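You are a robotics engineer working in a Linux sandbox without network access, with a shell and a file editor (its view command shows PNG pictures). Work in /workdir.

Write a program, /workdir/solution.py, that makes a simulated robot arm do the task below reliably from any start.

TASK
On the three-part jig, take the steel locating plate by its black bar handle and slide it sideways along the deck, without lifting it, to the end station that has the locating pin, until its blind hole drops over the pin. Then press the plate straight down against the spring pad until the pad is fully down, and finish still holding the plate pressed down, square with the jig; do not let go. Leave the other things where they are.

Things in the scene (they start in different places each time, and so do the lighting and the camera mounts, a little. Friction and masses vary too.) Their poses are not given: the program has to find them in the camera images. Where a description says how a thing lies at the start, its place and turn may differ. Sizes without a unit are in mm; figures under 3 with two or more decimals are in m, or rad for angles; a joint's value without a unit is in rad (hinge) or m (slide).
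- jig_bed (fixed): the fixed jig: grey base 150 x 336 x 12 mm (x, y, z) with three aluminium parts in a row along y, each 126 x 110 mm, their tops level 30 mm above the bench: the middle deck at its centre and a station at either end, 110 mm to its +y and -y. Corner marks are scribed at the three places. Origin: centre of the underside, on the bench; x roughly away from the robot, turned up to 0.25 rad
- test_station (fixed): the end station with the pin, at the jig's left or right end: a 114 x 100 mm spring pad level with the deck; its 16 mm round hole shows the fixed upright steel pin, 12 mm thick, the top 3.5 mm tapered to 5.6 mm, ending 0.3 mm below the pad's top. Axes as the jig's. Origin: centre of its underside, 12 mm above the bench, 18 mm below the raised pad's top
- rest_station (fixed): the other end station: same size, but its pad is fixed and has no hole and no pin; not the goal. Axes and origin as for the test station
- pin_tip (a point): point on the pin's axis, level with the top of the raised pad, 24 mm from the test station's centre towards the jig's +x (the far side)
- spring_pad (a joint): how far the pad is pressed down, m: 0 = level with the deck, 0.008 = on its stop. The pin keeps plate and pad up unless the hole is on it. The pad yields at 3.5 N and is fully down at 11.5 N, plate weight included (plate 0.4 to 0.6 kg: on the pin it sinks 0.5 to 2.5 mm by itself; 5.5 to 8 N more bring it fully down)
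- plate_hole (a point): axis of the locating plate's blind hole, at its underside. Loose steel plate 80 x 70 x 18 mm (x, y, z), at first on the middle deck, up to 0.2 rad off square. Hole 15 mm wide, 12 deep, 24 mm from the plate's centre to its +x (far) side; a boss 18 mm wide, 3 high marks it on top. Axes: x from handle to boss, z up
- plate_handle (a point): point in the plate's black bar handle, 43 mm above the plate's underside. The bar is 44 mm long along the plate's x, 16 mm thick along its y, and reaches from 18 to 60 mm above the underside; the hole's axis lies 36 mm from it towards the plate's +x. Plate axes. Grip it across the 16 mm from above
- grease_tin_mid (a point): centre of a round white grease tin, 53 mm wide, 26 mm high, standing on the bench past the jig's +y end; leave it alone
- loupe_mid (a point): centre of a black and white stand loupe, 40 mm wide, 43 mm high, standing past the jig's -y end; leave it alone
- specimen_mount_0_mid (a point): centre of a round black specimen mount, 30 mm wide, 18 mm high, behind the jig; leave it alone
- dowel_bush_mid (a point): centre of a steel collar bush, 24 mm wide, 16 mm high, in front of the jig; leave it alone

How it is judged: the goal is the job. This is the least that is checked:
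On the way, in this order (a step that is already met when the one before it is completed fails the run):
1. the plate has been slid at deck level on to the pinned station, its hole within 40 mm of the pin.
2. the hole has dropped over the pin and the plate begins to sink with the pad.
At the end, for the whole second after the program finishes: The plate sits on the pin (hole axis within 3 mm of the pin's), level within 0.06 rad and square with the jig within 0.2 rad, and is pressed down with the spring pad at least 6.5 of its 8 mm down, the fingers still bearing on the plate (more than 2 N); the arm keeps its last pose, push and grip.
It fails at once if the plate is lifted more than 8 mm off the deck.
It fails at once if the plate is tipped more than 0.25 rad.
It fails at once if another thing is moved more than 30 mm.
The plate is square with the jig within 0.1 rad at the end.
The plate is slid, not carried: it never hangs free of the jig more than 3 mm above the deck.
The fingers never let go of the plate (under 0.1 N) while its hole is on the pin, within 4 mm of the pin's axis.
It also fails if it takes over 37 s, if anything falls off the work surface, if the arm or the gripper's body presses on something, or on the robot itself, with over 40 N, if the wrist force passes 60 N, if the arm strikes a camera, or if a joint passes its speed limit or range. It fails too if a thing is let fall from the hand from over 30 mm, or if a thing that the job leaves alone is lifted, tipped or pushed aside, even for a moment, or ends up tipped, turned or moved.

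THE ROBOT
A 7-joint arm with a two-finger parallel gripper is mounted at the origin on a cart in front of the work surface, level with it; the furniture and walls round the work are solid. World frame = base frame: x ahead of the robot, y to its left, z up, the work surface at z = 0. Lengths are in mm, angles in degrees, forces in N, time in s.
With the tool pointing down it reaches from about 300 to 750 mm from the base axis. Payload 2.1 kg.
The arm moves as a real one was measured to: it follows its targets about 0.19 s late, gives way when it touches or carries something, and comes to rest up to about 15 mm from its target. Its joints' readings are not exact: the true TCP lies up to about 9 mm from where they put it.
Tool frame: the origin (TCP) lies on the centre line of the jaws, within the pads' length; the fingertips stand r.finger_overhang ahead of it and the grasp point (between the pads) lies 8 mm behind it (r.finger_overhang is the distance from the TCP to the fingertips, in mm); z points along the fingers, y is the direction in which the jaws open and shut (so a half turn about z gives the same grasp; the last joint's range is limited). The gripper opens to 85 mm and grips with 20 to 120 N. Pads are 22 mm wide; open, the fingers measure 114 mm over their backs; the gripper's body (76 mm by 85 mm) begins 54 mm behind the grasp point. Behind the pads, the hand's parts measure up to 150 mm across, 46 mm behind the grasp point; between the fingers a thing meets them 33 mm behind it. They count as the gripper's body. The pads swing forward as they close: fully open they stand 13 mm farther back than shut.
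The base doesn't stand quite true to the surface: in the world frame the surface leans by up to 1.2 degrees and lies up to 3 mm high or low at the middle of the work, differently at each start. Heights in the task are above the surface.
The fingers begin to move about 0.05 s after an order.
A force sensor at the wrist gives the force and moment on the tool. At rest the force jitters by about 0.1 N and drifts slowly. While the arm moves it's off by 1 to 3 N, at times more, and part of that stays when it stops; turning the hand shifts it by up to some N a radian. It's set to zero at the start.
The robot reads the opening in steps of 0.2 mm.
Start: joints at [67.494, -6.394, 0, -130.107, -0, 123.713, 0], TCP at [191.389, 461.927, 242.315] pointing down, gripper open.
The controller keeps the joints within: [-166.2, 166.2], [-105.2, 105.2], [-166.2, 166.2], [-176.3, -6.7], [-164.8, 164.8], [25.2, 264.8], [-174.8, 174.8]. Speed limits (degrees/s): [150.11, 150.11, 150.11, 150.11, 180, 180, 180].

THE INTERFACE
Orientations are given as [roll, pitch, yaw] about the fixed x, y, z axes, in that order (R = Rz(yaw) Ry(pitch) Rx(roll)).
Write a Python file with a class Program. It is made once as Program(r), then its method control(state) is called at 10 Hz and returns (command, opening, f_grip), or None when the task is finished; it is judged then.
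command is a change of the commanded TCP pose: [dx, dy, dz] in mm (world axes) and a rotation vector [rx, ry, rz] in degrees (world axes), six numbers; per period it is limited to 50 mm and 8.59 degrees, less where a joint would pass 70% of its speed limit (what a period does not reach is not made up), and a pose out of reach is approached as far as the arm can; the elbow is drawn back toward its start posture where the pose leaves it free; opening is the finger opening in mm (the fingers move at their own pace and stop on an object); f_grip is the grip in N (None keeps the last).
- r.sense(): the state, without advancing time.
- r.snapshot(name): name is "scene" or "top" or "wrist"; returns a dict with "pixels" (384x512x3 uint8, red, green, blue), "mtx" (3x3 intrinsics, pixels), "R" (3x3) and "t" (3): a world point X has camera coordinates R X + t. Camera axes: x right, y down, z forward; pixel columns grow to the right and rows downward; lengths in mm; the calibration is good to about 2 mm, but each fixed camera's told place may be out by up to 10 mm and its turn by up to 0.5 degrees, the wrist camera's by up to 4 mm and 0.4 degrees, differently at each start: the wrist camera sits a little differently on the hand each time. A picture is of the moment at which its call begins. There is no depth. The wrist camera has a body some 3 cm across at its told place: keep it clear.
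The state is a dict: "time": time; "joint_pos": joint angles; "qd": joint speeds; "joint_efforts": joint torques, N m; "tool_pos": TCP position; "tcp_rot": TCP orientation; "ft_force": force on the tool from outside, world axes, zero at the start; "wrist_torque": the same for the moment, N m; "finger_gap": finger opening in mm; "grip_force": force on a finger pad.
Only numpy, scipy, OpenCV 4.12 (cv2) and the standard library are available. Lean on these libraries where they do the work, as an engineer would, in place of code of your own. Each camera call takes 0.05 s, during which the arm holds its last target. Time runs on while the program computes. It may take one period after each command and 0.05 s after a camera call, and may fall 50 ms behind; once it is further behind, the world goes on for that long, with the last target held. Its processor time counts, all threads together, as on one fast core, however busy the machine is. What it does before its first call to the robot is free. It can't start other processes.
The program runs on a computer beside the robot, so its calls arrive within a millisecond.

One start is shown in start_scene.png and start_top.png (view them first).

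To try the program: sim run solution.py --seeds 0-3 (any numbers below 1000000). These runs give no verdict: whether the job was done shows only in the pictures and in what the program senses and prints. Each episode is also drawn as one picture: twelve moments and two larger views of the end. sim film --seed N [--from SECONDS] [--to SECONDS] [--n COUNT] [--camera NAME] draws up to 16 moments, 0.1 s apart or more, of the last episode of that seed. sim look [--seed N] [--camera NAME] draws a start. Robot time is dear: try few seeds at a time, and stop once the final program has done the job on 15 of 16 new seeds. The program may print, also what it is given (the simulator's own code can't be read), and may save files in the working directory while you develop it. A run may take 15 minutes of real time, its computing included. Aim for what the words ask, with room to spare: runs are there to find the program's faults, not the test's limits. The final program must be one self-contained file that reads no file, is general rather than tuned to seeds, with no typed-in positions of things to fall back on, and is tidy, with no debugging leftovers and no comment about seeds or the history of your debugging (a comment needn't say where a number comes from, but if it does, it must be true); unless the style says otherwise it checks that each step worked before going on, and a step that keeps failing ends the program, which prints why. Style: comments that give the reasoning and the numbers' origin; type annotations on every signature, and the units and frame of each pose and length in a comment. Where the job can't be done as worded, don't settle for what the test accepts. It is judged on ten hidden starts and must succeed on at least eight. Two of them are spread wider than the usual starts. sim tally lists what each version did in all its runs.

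View /workdir/start_scene.png

View /workdir/start_top.png

```bash
cd /workdir; ls -la; sim --help; sim run --help; sim look --help; sim film --help; python3 -c "import cv2,scipy,numpy;print(cv2.__version__,scipy.__version__,numpy.__version__)"; nproc
```

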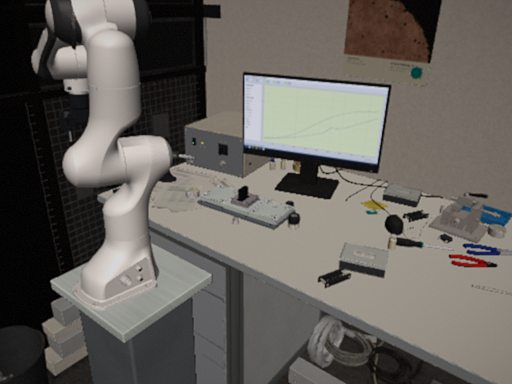

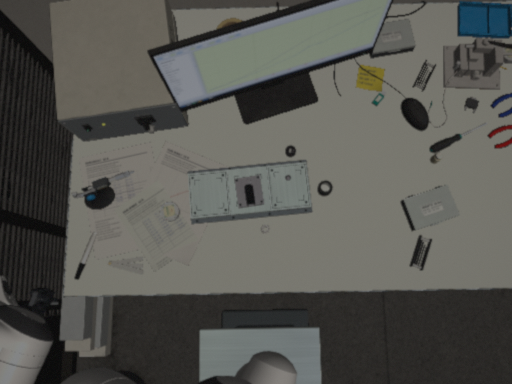

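```text
total 532
drwxr-xr-x  3 agent agent   4096 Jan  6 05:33 .
drwxr-xr-x 23 root  root    4096 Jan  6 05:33 ..
drwxr-xr-x  2 agent agent   4096 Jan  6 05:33 pics
-rw-r--r--  1 agent agent 284272 Jan  1  1970 start_scene.png
-rw-r--r--  1 agent agent 243547 Jan  1  1970 start_top.png
usage: sim [-h] {run,look,film,tally} ...

positional arguments:
  {run,look,film,tally}

options:
  -h, --help            show this help message and exit
usage: sim run [-h] [--seeds SEEDS] [--film] program

positional arguments:
  program

options:
  -h, --help     show this help message and exit
  --seeds SEEDS
  --film
usage: sim look [-h] [--seed SEED] [--camera CAMERA]

options:
  -h, --help       show this help message and exit
  --seed SEED
  --camera CAMERA
usage: sim film [-h] [--seed SEED] [--from START] [--to STOP] [--n N]
                [--camera CAMERA]

options:
  -h, --help       show this help message and exit
  --seed SEED
  --from START
  --to STOP
  --n N
  --camera CAMERA
4.12.0 1.16.1 2.3.5
4
```

```bash
cd /workdir; for s in 1 2 3 4 5 6 7 8; do sim look --seed $s --camera top; done; sim look --seed 1 --camera wrist; ls pics; sim tally
```

```bash
cd /workdir; mkdir -p dev data; cat > dev/p0.py <<'E'
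import numpy as np, pickle, time
class Program:
    def __init__(s,r):
        s.r=r
        print([a for a in dir(r) if not a.startswith('_')], r.finger_overhang)
    def control(s,st):
        print(st)
        d={n:s.r.snapshot(n) for n in ('top','scene','wrist')}
        for n in d: print(n,d[n]['mtx'],d[n]['R'],d[n]['t'],-np.array(d[n]['R']).T@d[n]['t'])
        pickle.dump((st,d),open('data/start_%d.pkl'%(time.time()*1000%1e8),'wb'))
        return None
E
sim run dev/p0.py --seeds 0; ls data pics
```

```text
picture: /workdir/pics/look_1.png
picture: /workdir/pics/look_2.png
picture: /workdir/pics/look_3.png
picture: /workdir/pics/look_4.png
picture: /workdir/pics/look_5.png
picture: /workdir/pics/look_6.png
picture: /workdir/pics/look_7.png
picture: /workdir/pics/look_8.png
picture: /workdir/pics/look_9.png
look_1.png
look_2.png
look_3.png
look_4.png
look_5.png
look_6.png
look_7.png
look_8.png
look_9.png
no runs yet
```

```text
seed 0: ran (1.45 s)
  peaks (forces smoothed over 0.04 s; joint_speed as a share of its limit): {'wrist_N': 0.03, 'joint_speed': 0.0}
  printed:
    ['PlanningError', 'finger_overhang', 'sense', 'snapshot'] 11.0
    {'time': 0.0, 'joint_pos': array([ 6.74941664e+01, -6.27949984e+00,  4.78058747e-04, -1.30129397e+02,
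           -1.65418287e-06,  1.23721846e+02,  4.82355027e-04]), 'qd': array([-0.20394693, -0.08126701, -0.17579637, -0.0208825 ,  0.09994502,
            0.30179653,  0.0154637 ]), 'joint_efforts': array([ -0.17678203, -27.2238939 ,  -0.24479889,  23.05433526,
             0.65578317,   2.441913  ,   0.08042638]), 'tool_pos': array([191.27208248, 461.64930279, 241.15268411]), 'tcp_rot': array([1.79999945e+02, 1.28051765e-01, 6.74941600e+01]), 'ft_force': array([0., 0., 0.]), 'wrist_torque': array([-0.00224233, -0.00145042, -0.00337282]), 'grip_force': 0.0, 'finger_gap': 85.491}
    top [[494.19347456   0.         266.79900049]
     [  0.         494.19347456 191.14371726]
     [  0.           0.           1.        ]] [[-2.74136409e-04 -9.99959739e-01 -8.96908144e-03]
     [-9.80974348e-01  2.01014251e-03 -1.94126991e-01]
     [ 1.94137205e-01  8.74522154e-03 -9.80935404e-01]] [ -24.30725415  535.75951031 1287.31724155] [ 275.64350159  -36.64110296 1366.56242649]
    scene [[427.3591103    0.         258.07749323]
     [  0.         427.3591103  188.99622373]
     [  0.           0.           1.        ]] [[ 0.59578761 -0.80203445 -0.04216479]
     [-0.35956387 -0.21941962 -0.90695582]
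     [ 0.71815803  0.55551397 -0.4191101 ]] [-344.02308042  237.64264679 1187.16577403] [-562.1602325  -883.26207433  698.57888854]
    wrist [[303.03382102   0.         258.58999925]
     [  0.         303.03382102 191.03453292]
     [  0.           0.           1.        ]] [[-9.24078970e-01  3.82201450e-01 -3.31029133e-04]
     [ 3.63714860e-01  8.79647912e-01  3.06481730e-01]
     [ 1.17428951e-01  2.83092921e-01 -9.51876484e-01]] [  -4.29888198 -514.12532625  225.81036685] [156.50584043 389.96699261 372.51217408]
1 run
data:
start_13667333.pkl

pics:
look_1.png
look_2.png
look_3.png
look_4.png
look_5.png
look_6.png
look_7.png
look_8.png
look_9.png
```

```bash
cd /workdir; python3 -c "
import cv2,numpy as np
ims=[cv2.imread(f'pics/look_{i}.png') for i in range(1,10)]
print([i.shape for i in ims])
cv2.imwrite('pics/m.png',np.vstack([np.hstack(ims[i:i+3]) for i in (0,3,6)]))"
```

View /workdir/pics/m.png

```text
[(384, 512, 3), (384, 512, 3), (384, 512, 3), (384, 512, 3), (384, 512, 3), (384, 512, 3), (384, 512, 3), (384, 512, 3), (384, 512, 3)]
```

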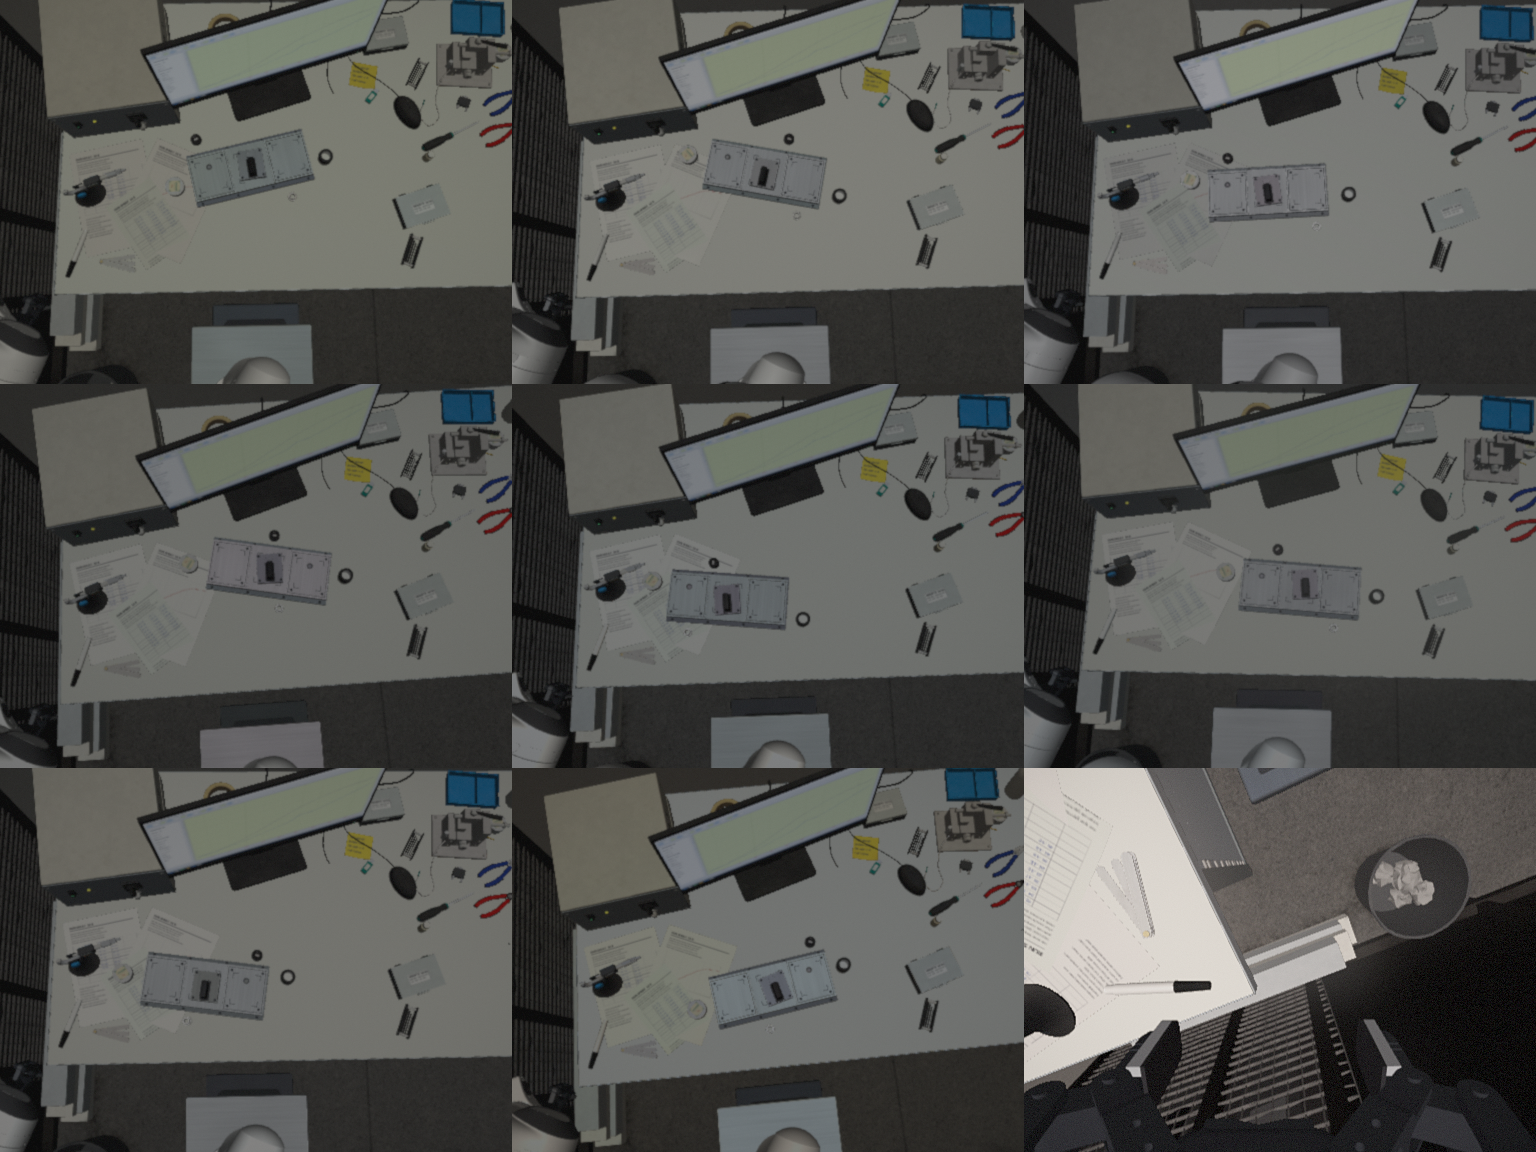

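```bash
cd /workdir; python3 -c "
import cv2,numpy as np
c=[(250,168),(254,174),(245,192),(270,186),(216,214),(277,205),(205,218),(261,220)]
ims=[cv2.resize(cv2.imread(f'pics/look_{i+1}.png')[y-45:y+45,x-85:x+85],None,fx=4.5,fy=4.5,interpolation=cv2.INTER_CUBIC) for i,(x,y) in enumerate(c)]
cv2.imwrite('pics/m.png',np.clip(1.6*np.vstack([np.hstack(ims[i:i+2]) for i in (0,2,4,6)]),0,255))"
```

View /workdir/pics/m.png

```text
[ WARN:0@0.241] global loadsave.cpp:1063 imwrite_ Unsupported depth image for selected encoder is fallbacked to CV_8U.
```

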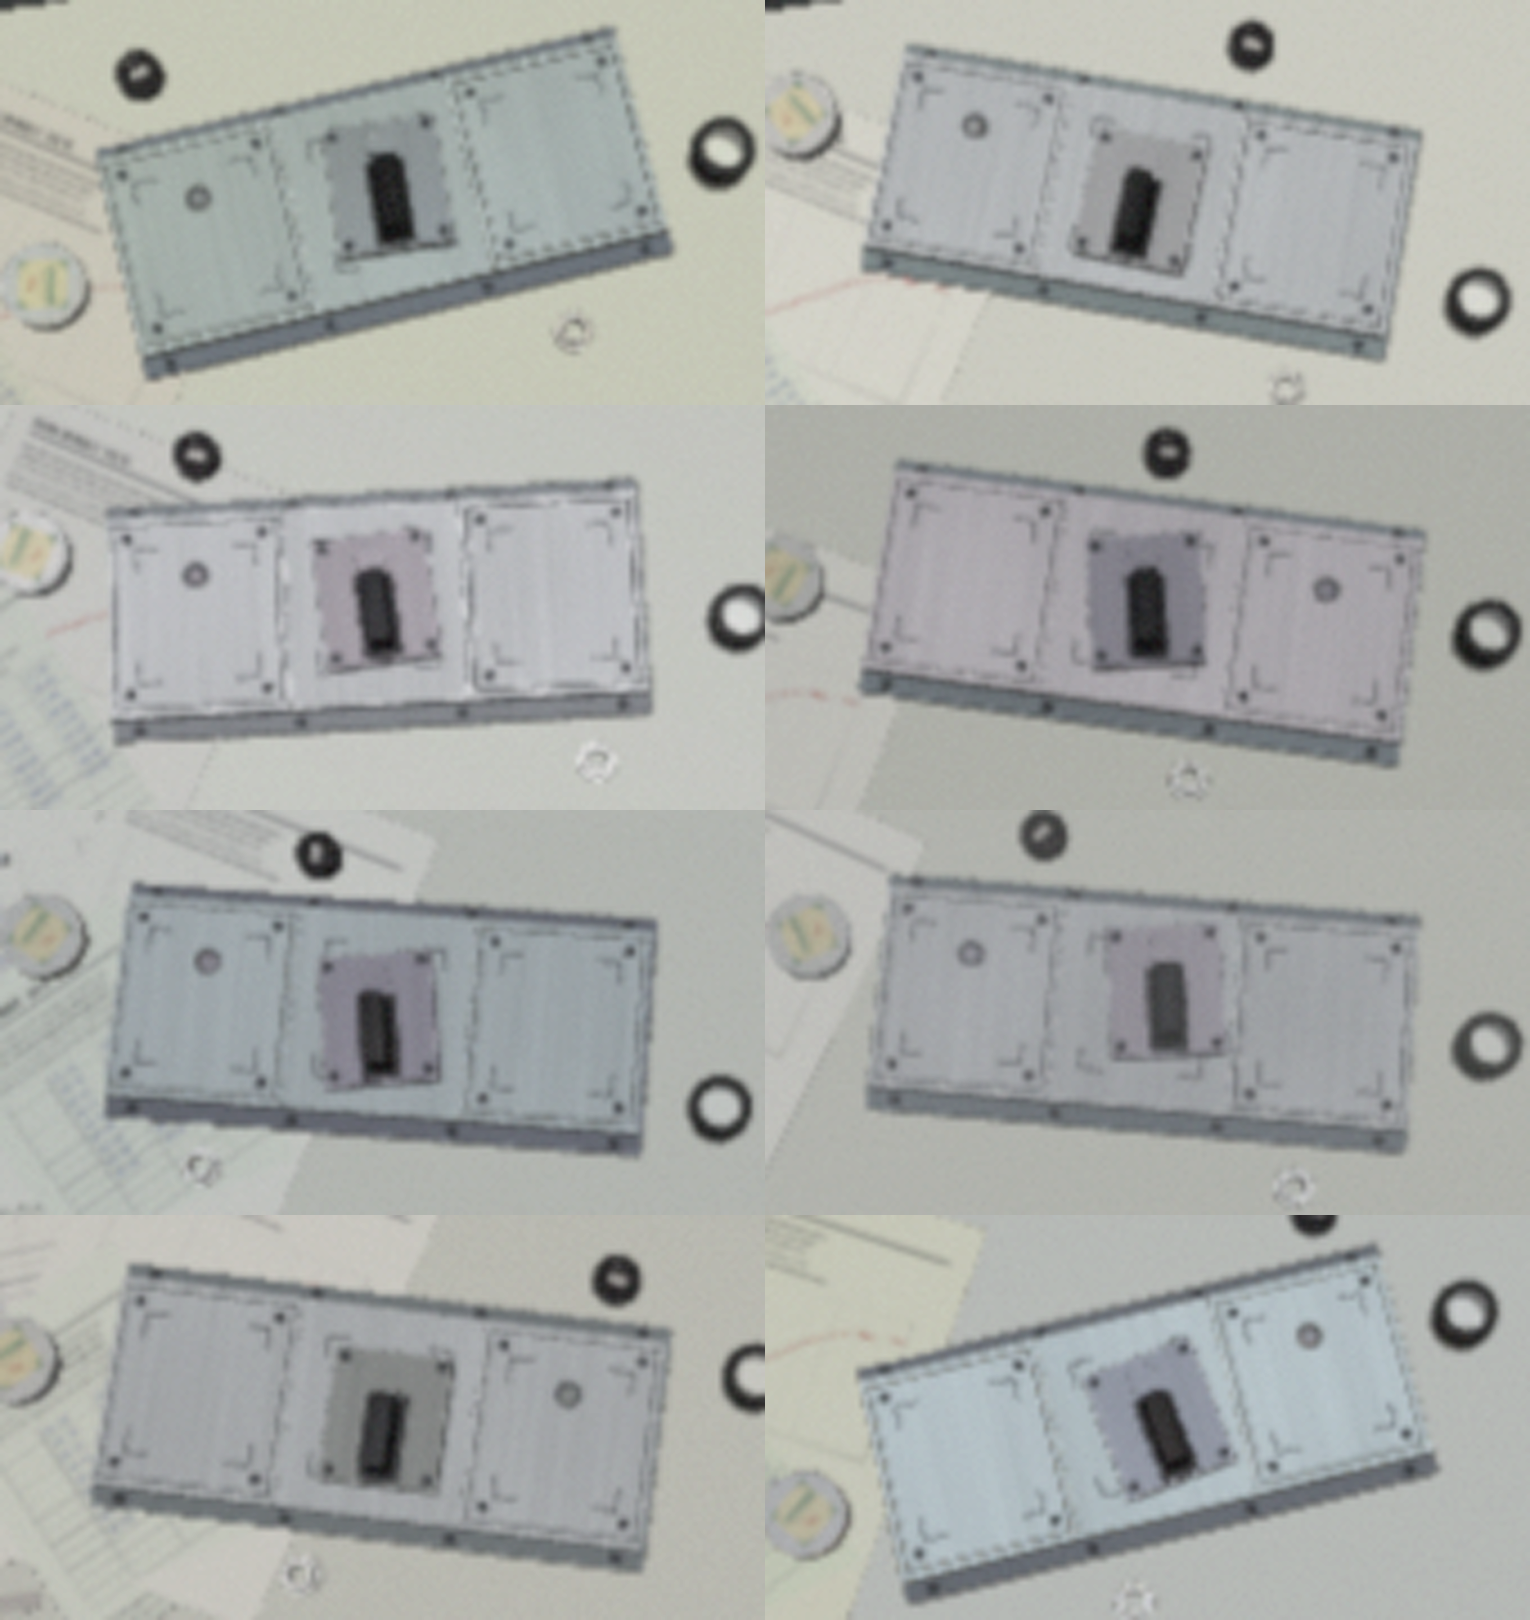

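```bash
cd /workdir; cat > dev/coarse.py <<'E'
import cv2,numpy as np,pickle,glob,time
def rectify(s,z,x0,y0,nx,ny,res):
    # row i -> x0+i*res, col j -> y0+j*res
    R,t,K=s['R'],s['t'],s['mtx']
    H=K@np.column_stack([R[:,1]*res,R[:,0]*res,R@[x0,y0,z]+t])
    return cv2.warpPerspective(cv2.cvtColor(s['pixels'],cv2.COLOR_RGB2GRAY).astype(np.float32),H,(ny,nx),flags=cv2.INTER_LINEAR|cv2.WARP_INVERSE_MAP,borderMode=cv2.BORDER_REPLICATE)
def band(im,res):
    return cv2.GaussianBlur(im,(0,0),3/res)-cv2.GaussianBlur(im,(0,0),12/res)
def find(s):
    res=3.;x0,y0=230,-480
    im=band(np.log(rectify(s,30,x0,y0,190,320,res)+10),res)
    best=None
    for yaw in np.arange(-.4,.41,.04):
        X,Y=np.meshgrid(np.arange(-42,43)*res,np.arange(-66,67)*res,indexing='ij')
        u=np.cos(yaw)*X+np.sin(yaw)*Y;v=-np.sin(yaw)*X+np.cos(yaw)*Y
        T=np.zeros(X.shape,np.float32)
        T[(abs(v)<168)&(u>63)&(u<72)]=-1
        T[(abs(v)<168)&(u<-63)&(u>-79)]=-1
        m=((abs(v)<175)&(abs(u)<90)&~((abs(v)<62)&(abs(u)<55))).astype(np.float32)
        T=band(T,res)*m
        c=cv2.matchTemplate(np.clip(im,-.08,.08),T,cv2.TM_CCORR)/np.linalg.norm(T)
        _,mx,_,(j,i)=cv2.minMaxLoc(c)
        if best is None or mx>best[0]:
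            c2=c.copy();c2[max(i-8,0):i+8,max(j-25,0):j+25]=0
            best=(mx,x0+(i+42)*res,y0+(j+66)*res,yaw,c2.max())
    return best
if __name__=='__main__':
    st,d=pickle.load(open(glob.glob('data/start*')[0],'rb'))
    s=d['top'];t=time.process_time();print(find(s),time.process_time()-t)
    for i in range(1,9):
        s2=dict(s);s2['pixels']=cv2.imread(f'pics/look_{i}.png')[...,::-1].copy();print(np.round(find(s2),2))
E
python3 dev/coarse.py
```

```text
(2.9334769248962402, 524.0, 54.0, np.float64(-0.2400000000000001), np.float32(2.3015487)) 0.05634675699999997
[3.02e+00 6.11e+02 2.40e+01 2.40e-01 2.33e+00]
[ 2.49e+00  5.96e+02  1.50e+01 -1.60e-01  1.97e+00]
[2.64e+00 5.42e+02 3.90e+01 4.00e-02 2.15e+00]
[ 2.64e+00  5.57e+02 -3.30e+01 -1.60e-01  2.09e+00]
[ 2.38e+00  4.79e+02  1.17e+02 -8.00e-02  1.79e+00]
[ 2.64e+00  5.06e+02 -5.10e+01 -8.00e-02  2.07e+00]
[ 2.91e+00  4.70e+02  1.44e+02 -1.20e-01  2.29e+00]
[ 2.99e+00  4.61e+02 -3.00e+00  2.40e-01  2.30e+00]
```

```bash
cd /workdir; cat dev/coarse.py | sed '/__main__/,$d' > dev/p1.py; cat >> dev/p1.py <<'E'
from scipy.spatial.transform import Rotation as Rot
class Program:
    def __init__(s,r):
        s.r=r;s.log=[];s.shots=[];s.g=s.run()
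    def control(s,st):
        s.st=st
        if not s.log: s.p=st['tool_pos'].copy();s.R=Rot.from_euler('xyz',st['tcp_rot'],degrees=True)
        s.log.append((st,s.p.copy(),s.R.as_rotvec()))
        c=next(s.g,None)
        if c is None: pickle.dump((s.log,s.shots),open('data/p1_%d.pkl'%(time.time()*1000%1e8),'wb'))
        return c
    def go(s,p,yaw,T):
        p0=s.p.copy();R0=s.R;R1=Rot.from_euler('xyz',[np.pi,0,yaw]);w=(R1*R0.inv()).as_rotvec();n=int(T*10)
        for k in range(1,n+1):
            a=k/n;a=a*a*(3-2*a)
            q=p0+a*(np.array(p)-p0);R=Rot.from_rotvec(a*w)*R0
            c=np.r_[q-s.p,(R*s.R.inv()).as_rotvec(degrees=True)];s.p=q;s.R=R
            yield c,85,None
    def wait(s,T):
        for k in range(int(T*10)): yield np.zeros(6),85,None
    def shot(s,n='wrist'):
        s.shots.append((n,s.r.sense(),s.r.snapshot(n)))
    def run(s):
        s.shot('top');_,x,y,yaw,_=find(s.shots[0][2]);print(x,y,yaw)
        e=np.array([np.cos(yaw),np.sin(yaw),0]);f=np.array([-e[1],e[0],0]);c=np.array([x,y,0]);z=np.array([0,0,1])
        yield from s.go(c+20*e+190*z,yaw,3);yield from s.wait(1);s.shot()
        for a,b,h in [(20,0,140),(-12,0,115),(-12,110,115),(-12,-110,115),(-12,0,115)]:
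            yield from s.go(c+a*e+b*f+h*z,yaw,1.5);yield from s.wait(1);s.shot()
        for ax in (e,f,z):
            for sg in (1,-1):
                yield from s.go(s.p+sg*10*ax,yaw,1.5);yield from s.wait(.5)
E
sim run dev/p1.py --seeds 1; python3 -c "
import cv2,numpy as np,pickle,glob
from scipy.spatial.transform import Rotation as Rot
log,sh=pickle.load(open(glob.glob('data/p1*')[0],'rb'))
ims=[s[2]['pixels'][...,::-1] for s in sh[1:]]
cv2.imwrite('pics/m.png',cv2.resize(np.vstack([np.hstack(ims[i:i+2]) for i in (0,2,4)]),None,fx=1.6,fy=1.6,interpolation=cv2.INTER_CUBIC))
np.set_printoptions(precision=2,suppress=True,linewidth=200)
for st,p,w in log[::2]: print('%.2f'%st['time'],p,st['tool_pos']-p,(Rot.from_euler('xyz',st['tcp_rot'],degrees=True)*Rot.from_rotvec(w).inv()).as_rotvec(degrees=True),st['ft_force'])
"
```

View /workdir/pics/m.png

```text
seed 1: ran (30.15 s)
  peaks (forces smoothed over 0.04 s; joint_speed as a share of its limit): {'wrist_N': 0.81, 'joint_speed': 0.16}
  printed:
    572.0 6.0 0.23999999999999966
seed 1 drawn, picture: /workdir/pics/film_2_1.png
1 run
0.00 [191.27 461.65 241.13] [0. 0. 0.] [0. 0. 0.] [0. 0. 0.]
0.25 [196.37 455.91 240.48] [-5.07  5.7   0.62] [-0.    0.    0.68] [-0.06  0.15 -0.19]
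0.45 [210.72 439.74 238.65] [-14.83  17.78   0.3 ] [-0.24  0.16  1.93] [-1.08  0.49  0.25]
0.65 [232.89 414.76 235.81] [-21.06  28.18  -1.8 ] [-0.76  0.61  2.5 ] [-0.3   0.64 -1.2 ]
0.85 [261.46 382.56 232.16] [-25.68  35.12  -1.21] [-1.    1.    2.78] [-1.03 -0.01 -0.68]
1.05 [295.02 344.75 227.87] [-28.85  39.49   0.5 ] [-0.95  1.06  3.28] [-1.58  0.11  1.36]
1.25 [332.13 302.94 223.13] [-31.46  41.85   1.54] [-0.81  1.08  3.7 ] [-0.29  0.41  0.11]
1.45 [371.37 258.72 218.12] [-33.57  42.8    2.12] [-0.61  1.08  3.97] [ 1.47  1.24 -0.64]
1.65 [411.33 213.69 213.01] [-36.53  41.96   4.36] [-0.18  0.97  4.09] [-1.02  2.16 -0.35]
1.85 [450.57 169.47 208.  ] [-41.62  39.11   5.54] [0.42 0.71 4.07] [0.29 0.45 2.92]
2.05 [487.68 127.65 203.26] [-42.87  35.     5.76] [0.19 0.31 4.06] [-0.76  0.17  0.37]
2.25 [521.24  89.85 198.97] [-40.88  30.79   5.86] [-0.24  0.11  3.81] [ 1.44  0.29 -0.81]
2.45 [549.81  57.65 195.32] [-36.65  26.67   5.13] [-0.28  0.04  3.22] [-0.52 -1.51  0.41]
2.65 [571.98  32.66 192.48] [-29.45  20.81   3.49] [-0.36 -0.27  2.43] [0.19 0.2  0.91]
2.85 [586.33  16.5  190.65] [-19.8   11.66   1.26] [-0.58 -0.69  1.41] [ 0.22 -0.46 -0.01]
3.05 [591.43  10.75 190.  ] [-8.62  1.03 -1.18] [-0.83 -1.04  0.24] [-0.36 -1.32 -0.6 ]
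3.25 [591.43  10.75 190.  ] [-2.04 -3.36 -2.95] [-0.9  -1.03 -0.23] [-0.11  0.12 -0.41]
3.45 [591.43  10.75 190.  ] [-0.88 -1.41 -2.99] [-0.63 -1.01 -0.11] [-0.62  0.17  0.26]
3.65 [591.43  10.75 190.  ] [-0.49 -0.25 -3.23] [-0.36 -0.99 -0.07] [-0.44  0.03 -0.33]
3.85 [591.43  10.75 190.  ] [-0.29  0.27 -3.59] [-0.1  -0.97 -0.08] [-0.41  0.18 -0.31]
4.05 [591.43  10.75 190.  ] [-0.08  0.93 -3.87] [ 0.13 -0.95 -0.08] [-0.58  0.2  -0.03]
4.30 [591.43  10.75 187.57] [ 0.03  1.57 -1.77] [ 0.37 -0.92 -0.08] [-0.48  0.02 -0.11]
4.50 [591.43  10.75 181.23] [-0.18  2.23  3.79] [ 0.56 -0.84 -0.06] [-0.53  0.11  0.46]
4.70 [591.43  10.75 172.4 ] [-1.32  2.36  8.18] [ 0.64 -0.41 -0.05] [-0.08 -0.62 -0.23]
4.90 [591.43  10.75 162.5 ] [-3.39  2.26  9.79] [ 0.64  0.37 -0.04] [-0.65  0.01  0.11]
5.10 [591.43  10.75 152.96] [-2.83  2.12  9.99] [ 0.6   0.63 -0.03] [-0.48  0.29 -0.04]
5.30 [591.43  10.75 145.2 ] [-2.29  2.    7.94] [ 0.57  0.68 -0.01] [-0.68 -0.4   0.22]
5.50 [591.43  10.75 140.64] [-2.21  1.91  4.64] [0.55 0.72 0.03] [-0.6  -0.34 -0.03]
5.70 [591.43  10.75 140.  ] [-2.13  1.82  1.02] [0.55 0.74 0.11] [-0.69 -0.1  -0.33]
5.90 [591.43  10.75 140.  ] [-1.97  1.76  0.36] [0.57 0.72 0.21] [-0.62 -0.02  0.04]
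6.10 [591.43  10.75 140.  ] [-1.93  1.67  0.2 ] [0.58 0.72 0.28] [-0.65 -0.01  0.17]
6.30 [591.43  10.75 140.  ] [-1.92  1.67  0.06] [0.58 0.73 0.3 ] [-0.58 -0.08  0.  ]
6.50 [591.43  10.75 140.  ] [-1.91  1.69 -0.06] [0.58 0.73 0.3 ] [-0.65 -0.09  0.1 ]
6.75 [591.03  10.66 139.68] [-1.52  1.76  0.13] [0.58 0.74 0.3 ] [-0.53  0.02  0.11]
6.95 [588.19   9.96 137.4 ] [1.24 2.3  2.13] [0.58 0.73 0.3 ] [-0.73  0.13  0.23]
7.15 [583.37   8.78 133.52] [4.31 2.71 3.13] [0.56 0.74 0.29] [-0.63  0.66  0.32]
7.35 [577.44   7.33 128.75] [6.52 2.76 2.28] [0.53 0.82 0.24] [-1.15 -0.34  0.33]
7.55 [571.29   5.83 123.8 ] [8.01 2.71 0.45] [0.49 0.9  0.17] [-0.8  -0.48  0.11]
7.75 [565.8    4.48 119.39] [ 8.56  2.52 -1.89] [0.45 0.97 0.09] [-0.74 -0.74  0.61]
7.95 [561.85   3.52 116.21] [ 7.46  2.18 -3.68] [0.43 1.   0.03] [-0.02  0.07  0.27]
8.15 [560.34   3.15 115.  ] [ 4.93  1.7  -5.1 ] [ 0.44  1.   -0.  ] [-0.31 -0.31  0.07]
8.35 [560.34   3.15 115.  ] [ 3.04  1.44 -5.84] [0.45 0.98 0.02] [-0.61 -0.05 -0.02]
8.55 [560.34   3.15 115.  ] [ 2.83  1.54 -5.56] [0.47 0.95 0.07] [-0.52  0.08  0.08]
8.75 [560.34   3.15 115.  ] [ 2.84  1.54 -5.48] [0.48 0.94 0.1 ] [-0.43 -0.04  0.06]
8.95 [560.34   3.15 115.  ] [ 2.83  1.52 -5.52] [0.49 0.95 0.14] [-0.52 -0.02  0.05]
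9.15 [560.34   3.15 115.  ] [ 2.83  1.51 -5.54] [0.5  0.95 0.17] [-0.43  0.01  0.13]
9.40 [559.07   8.34 115.  ] [ 4.03 -3.31 -5.57] [0.52 0.95 0.22] [-0.55 -0.17 -0.12]
9.60 [555.76  21.89 115.  ] [  6.24 -11.66  -5.78] [0.57 0.97 0.21] [-0.65  0.05  0.3 ]
9.80 [551.14  40.76 115.  ] [  7.88 -17.81  -5.95] [0.68 1.02 0.17] [-0.29 -0.97  1.23]
10.00 [545.96  61.91 115.  ] [  8.54 -19.76  -5.86] [0.7  1.05 0.19] [ 0.18  0.16 -0.1 ]
10.20 [540.98  82.29 115.  ] [  8.11 -17.71  -5.69] [0.68 1.08 0.24] [-0.41  0.3   1.18]
10.40 [536.92  98.88 115.  ] [  6.84 -13.73  -5.53] [0.63 1.1  0.27] [-0.14 -0.02 -0.3 ]
10.60 [534.53 108.63 115.  ] [ 4.98 -7.61 -5.42] [0.59 1.11 0.27] [ 0.35  0.1  -0.13]
10.80 [534.2  109.99 115.  ] [ 2.94 -0.41 -5.37] [0.56 1.12 0.26] [-0.92  0.64 -0.13]
11.00 [534.2  109.99 115.  ] [ 2.55  0.75 -5.36] [0.55 1.12 0.23] [-0.41 -0.12 -0.  ]
11.20 [534.2  109.99 115.  ] [ 2.55  0.75 -5.36] [0.55 1.12 0.23] [-0.29 -0.1   0.06]
11.40 [534.2  109.99 115.  ] [ 2.55  0.75 -5.36] [0.55 1.11 0.23] [-0.28 -0.15 -0.01]
11.60 [534.2  109.99 115.  ] [ 2.56  0.75 -5.36] [0.55 1.11 0.23] [-0.4  -0.06  0.02]
11.85 [534.86 107.27 115.  ] [ 1.89  3.48 -5.36] [0.55 1.11 0.23] [-0.35 -0.18  0.03]
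12.05 [539.64  87.77 115.  ] [-2.33 20.58 -5.36] [ 0.5   1.09 -0.  ] [-0.03  0.49 -0.05]
12.25 [547.75  54.59 115.  ] [-7.   36.09 -5.35] [ 0.24  0.99 -0.6 ] [-0.9   1.51  0.13]
12.45 [557.73  13.82 115.  ] [-11.53  40.24  -5.02] [-0.04  0.84 -0.71] [-0.17  0.49  0.33]
12.65 [568.08 -28.48 115.  ] [-14.32  38.1   -1.31] [-0.29  0.29 -0.71] [-0.17 -0.17  1.16]
12.85 [577.32 -66.22 115.  ] [-13.84  32.67   1.67] [-0.62 -0.41 -0.61] [-0.4  -0.08  0.2 ]
13.05 [583.95 -93.32 115.  ] [-10.6   22.92   0.79] [-0.82 -0.9  -0.57] [-1.01  0.04  0.58]
13.25 [ 586.49 -103.7   115.  ] [-6.16  7.79 -0.87] [-0.88 -0.95 -0.55] [0.44 0.18 0.27]
13.45 [ 586.49 -103.7   115.  ] [-2.61 -1.76 -1.67] [-0.92 -0.9  -0.53] [-0.57 -0.81  0.11]
13.65 [ 586.49 -103.7   115.  ] [-1.86 -1.89 -1.69] [-0.92 -0.87 -0.51] [-0.37  0.05  0.06]
13.85 [ 586.49 -103.7   115.  ] [-1.7  -1.29 -1.62] [-0.9  -0.87 -0.45] [-0.41  0.13 -0.3 ]
14.05 [ 586.49 -103.7   115.  ] [-1.56 -0.44 -1.67] [-0.85 -0.88 -0.39] [-0.47 -0.04  0.06]
14.25 [ 586.49 -103.7   115.  ] [-1.54 -0.22 -1.73] [-0.77 -0.89 -0.4 ] [-0.54  0.02  0.16]
14.50 [585.22 -98.51 115.  ] [-0.2  -4.99 -1.78] [-0.68 -0.9  -0.39] [-0.79  0.16 -0.42]
14.70 [581.9  -84.96 115.  ] [  3.91 -13.51  -1.89] [-0.53 -0.91  0.04] [-0.11 -0.41 -0.04]
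14.90 [577.29 -66.09 115.  ] [  9.24 -20.12  -3.  ] [-0.15 -0.82  0.42] [-0.18 -1.05  0.27]
15.10 [572.11 -44.94 115.  ] [ 11.82 -22.18  -6.76] [ 0.25 -0.31  0.41] [-0.71 -1.04  0.17]
15.30 [567.12 -24.55 115.  ] [ 11.87 -19.29  -8.  ] [0.55 0.13 0.38] [-0.76  0.66 -0.74]
15.50 [563.06  -7.96 115.  ] [ 10.08 -14.29  -6.8 ] [0.76 0.4  0.32] [-0.19  0.21 -0.2 ]
15.70 [560.68   1.79 115.  ] [ 7.12 -7.84 -5.87] [0.81 0.63 0.29] [-0.83 -0.47 -0.73]
15.90 [560.34   3.15 115.  ] [ 4.12 -0.62 -5.54] [0.79 0.78 0.27] [-0.52  0.12 -0.46]
16.10 [560.34   3.15 115.  ] [ 3.19  0.41 -5.45] [0.78 0.82 0.23] [-0.56 -0.1   0.05]
16.30 [560.34   3.15 115.  ] [ 3.13  0.41 -5.49] [0.78 0.83 0.23] [-0.52 -0.15  0.  ]
16.50 [560.34   3.15 115.  ] [ 3.13  0.42 -5.49] [0.78 0.83 0.23] [-0.55 -0.27  0.03]
16.70 [560.34   3.15 115.  ] [ 3.12  0.41 -5.49] [0.78 0.83 0.23] [-0.64 -0.13  0.  ]
16.95 [560.47   3.18 115.  ] [ 3.    0.38 -5.49] [0.78 0.83 0.23] [-0.64 -0.25  0.08]
17.15 [561.35   3.39 115.  ] [ 2.11  0.16 -5.49] [0.78 0.83 0.23] [-0.46 -0.19  0.01]
17.35 [562.86   3.76 115.  ] [ 0.61 -0.2  -5.49] [0.78 0.83 0.23] [-0.57 -0.19 -0.08]
17.55 [564.72   4.22 115.  ] [-1.25 -0.64 -5.49] [0.78 0.83 0.23] [-0.54 -0.19 -0.03]
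17.75 [566.64   4.69 115.  ] [-3.17 -0.77 -5.49] [0.78 0.83 0.23] [-0.52 -0.15  0.13]
17.95 [568.35   5.11 115.  ] [-4.72 -0.62 -5.36] [0.78 0.81 0.24] [-0.56 -0.01 -0.1 ]
18.15 [569.59   5.41 115.  ] [-4.88 -0.44 -4.5 ] [0.78 0.69 0.25] [-0.4  -0.04 -0.1 ]
18.35 [570.06   5.52 115.  ] [-4.37 -0.24 -3.72] [0.78 0.58 0.25] [-0.33 -0.13  0.1 ]
18.55 [570.06   5.52 115.  ] [-4.02 -0.08 -3.44] [0.78 0.54 0.25] [-0.6  -0.11  0.04]
18.75 [570.06   5.52 115.  ] [-4.02 -0.04 -3.44] [0.78 0.54 0.26] [-0.5  -0.22  0.05]
18.95 [569.93   5.49 115.  ] [-3.89  0.02 -3.43] [0.78 0.53 0.26] [-0.46 -0.15 -0.11]
19.15 [569.05   5.28 115.  ] [-3.    0.27 -3.44] [0.78 0.54 0.26] [-0.52 -0.25 -0.08]
19.35 [567.54   4.91 115.  ] [-1.5   0.64 -3.44] [0.78 0.54 0.26] [-0.56 -0.13 -0.05]
19.55 [565.69   4.45 115.  ] [ 0.35  1.09 -3.44] [0.78 0.54 0.26] [-0.54 -0.13 -0.  ]
19.75 [563.76   3.98 115.  ] [ 2.28  1.56 -3.44] [0.78 0.54 0.26] [-0.56 -0.23  0.  ]
19.95 [562.05   3.56 115.  ] [ 3.8   1.98 -3.59] [0.78 0.56 0.26] [-0.52 -0.16  0.06]
20.15 [560.82   3.26 115.  ] [ 3.94  2.27 -4.47] [0.78 0.68 0.26] [-0.73 -0.03  0.14]
20.35 [560.34   3.15 115.  ] [ 3.43  2.39 -5.24] [0.78 0.79 0.26] [-0.38 -0.13 -0.12]
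20.55 [560.34   3.15 115.  ] [ 3.09  2.39 -5.51] [0.78 0.83 0.26] [-0.46 -0.11 -0.07]
20.75 [560.34   3.15 115.  ] [ 3.07  2.39 -5.52] [0.78 0.83 0.26] [-0.4  -0.15 -0.06]
20.95 [560.31   3.27 115.  ] [ 3.11  2.26 -5.51] [0.78 0.83 0.26] [-0.44 -0.21 -0.05]
21.15 [560.1    4.16 115.  ] [ 3.31  1.38 -5.53] [0.78 0.83 0.26] [-0.41 -0.1  -0.15]
21.35 [559.73   5.67 115.  ] [ 3.53 -0.13 -5.63] [0.78 0.85 0.26] [-0.49 -0.02 -0.02]
21.55 [559.27   7.52 115.  ] [ 3.62 -1.46 -5.7 ] [0.78 0.87 0.27] [-0.58  0.06  0.13]
21.75 [558.8    9.44 115.  ] [ 3.59 -1.56 -5.67] [0.77 0.9  0.28] [-0.46 -0.28  0.14]
21.95 [558.38  11.16 115.  ] [ 3.47 -1.26 -5.61] [0.77 0.92 0.28] [-0.39 -0.02 -0.06]
22.15 [558.08  12.39 115.  ] [ 3.28 -0.88 -5.57] [0.76 0.94 0.27] [-0.39 -0.04 -0.11]
22.35 [557.97  12.86 115.  ] [ 3.03 -0.25 -5.55] [0.76 0.96 0.27] [-0.52 -0.27  0.2 ]
22.55 [557.97  12.86 115.  ] [ 2.87  0.18 -5.51] [0.76 0.96 0.26] [-0.44 -0.12  0.07]
22.75 [557.97  12.86 115.  ] [ 2.84  0.19 -5.52] [0.76 0.96 0.26] [-0.45 -0.11  0.1 ]
22.95 [558.    12.74 115.  ] [ 2.82  0.31 -5.51] [0.76 0.96 0.26] [-0.41 -0.04  0.16]
23.15 [558.21  11.85 115.  ] [ 2.6   1.2  -5.51] [0.76 0.96 0.26] [-0.59 -0.13  0.17]
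23.35 [558.58  10.34 115.  ] [ 2.23  2.71 -5.51] [0.76 0.96 0.26] [-0.5  -0.13  0.15]
23.55 [559.04   8.49 115.  ] [ 1.8   4.38 -5.51] [0.76 0.96 0.25] [-0.46 -0.01  0.19]
23.75 [559.51   6.57 115.  ] [ 1.39  4.91 -5.5 ] [0.72 0.95 0.12] [-0.53 -0.14  0.06]
23.95 [559.93   4.85 115.  ] [ 1.04  4.96 -5.5 ] [ 0.68  0.94 -0.03] [-0.42  0.31  0.1 ]
24.15 [560.23   3.62 115.  ] [ 0.8   4.86 -5.49] [ 0.65  0.93 -0.16] [-0.57 -0.    0.1 ]
24.35 [560.34   3.15 115.  ] [ 0.71  4.42 -5.49] [ 0.63  0.93 -0.24] [-0.52 -0.3   0.17]
24.55 [560.34   3.15 115.  ] [ 0.72  4.13 -5.48] [ 0.62  0.92 -0.27] [-0.45  0.08 -0.02]
24.75 [560.34   3.15 115.  ] [ 0.73  4.14 -5.48] [ 0.62  0.92 -0.27] [-0.44  0.12 -0.05]
24.95 [560.34   3.15 115.13] [ 0.73  4.14 -5.61] [ 0.62  0.92 -0.27] [-0.52  0.06  0.07]
25.15 [560.34   3.15 116.04] [ 0.73  4.14 -6.52] [ 0.62  0.92 -0.27] [-0.51  0.    0.04]
25.35 [560.34   3.15 117.59] [ 0.91  4.14 -7.61] [ 0.62  0.88 -0.27] [-0.55 -0.04 -0.03]
25.55 [560.34   3.15 119.5 ] [ 1.48  4.14 -8.08] [ 0.62  0.73 -0.27] [-0.36 -0.22 -0.46]
25.75 [560.34   3.15 121.48] [ 2.22  4.15 -8.17] [ 0.62  0.54 -0.27] [-0.39  0.04 -0.22]
25.95 [560.34   3.15 123.25] [ 2.94  4.15 -8.08] [ 0.63  0.35 -0.27] [-0.38  0.13  0.25]
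26.15 [560.34   3.15 124.51] [ 3.57  4.16 -7.74] [ 0.63  0.18 -0.26] [-0.5  -0.24 -0.23]
26.35 [560.34   3.15 125.  ] [ 4.01  4.16 -7.07] [ 0.63  0.07 -0.26] [-0.35 -0.26 -0.14]
26.55 [560.34   3.15 125.  ] [ 4.17  4.16 -6.64] [ 0.63  0.02 -0.26] [-0.54 -0.18 -0.12]
26.75 [560.34   3.15 125.  ] [ 4.17  4.16 -6.63] [ 0.63  0.02 -0.26] [-0.5  -0.13 -0.12]
26.95 [560.34   3.15 124.87] [ 4.17  4.16 -6.5 ] [ 0.63  0.02 -0.26] [-0.44 -0.06 -0.04]
27.15 [560.34   3.15 123.96] [ 4.18  4.16 -5.58] [ 0.63  0.02 -0.26] [-0.51 -0.18 -0.07]
27.35 [560.34   3.15 122.41] [ 4.17  4.16 -4.04] [ 0.63  0.02 -0.26] [-0.49 -0.18  0.09]
27.55 [560.34   3.15 120.5 ] [ 3.99  4.16 -2.28] [ 0.63  0.04 -0.26] [-0.34 -0.28 -0.02]
27.75 [560.34   3.15 118.52] [ 2.98  4.15 -1.11] [ 0.63  0.16 -0.26] [-0.62  0.02  0.12]
27.95 [560.34   3.15 116.75] [ 1.8   4.15 -0.3 ] [ 0.63  0.29 -0.26] [-0.52 -0.22 -0.05]
28.15 [560.34   3.15 115.49] [0.79 4.13 0.16] [ 0.62  0.41 -0.27] [-0.22  0.24  0.09]
28.35 [560.34   3.15 115.  ] [0.1  4.13 0.09] [ 0.62  0.49 -0.27] [-0.19 -0.15 -0.01]
28.55 [560.34   3.15 115.  ] [-0.16  4.13 -0.11] [ 0.62  0.52 -0.27] [-0.41 -0.28  0.06]
28.75 [560.34   3.15 115.  ] [-0.17  4.12 -0.12] [ 0.62  0.52 -0.26] [-0.27 -0.18  0.14]
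```

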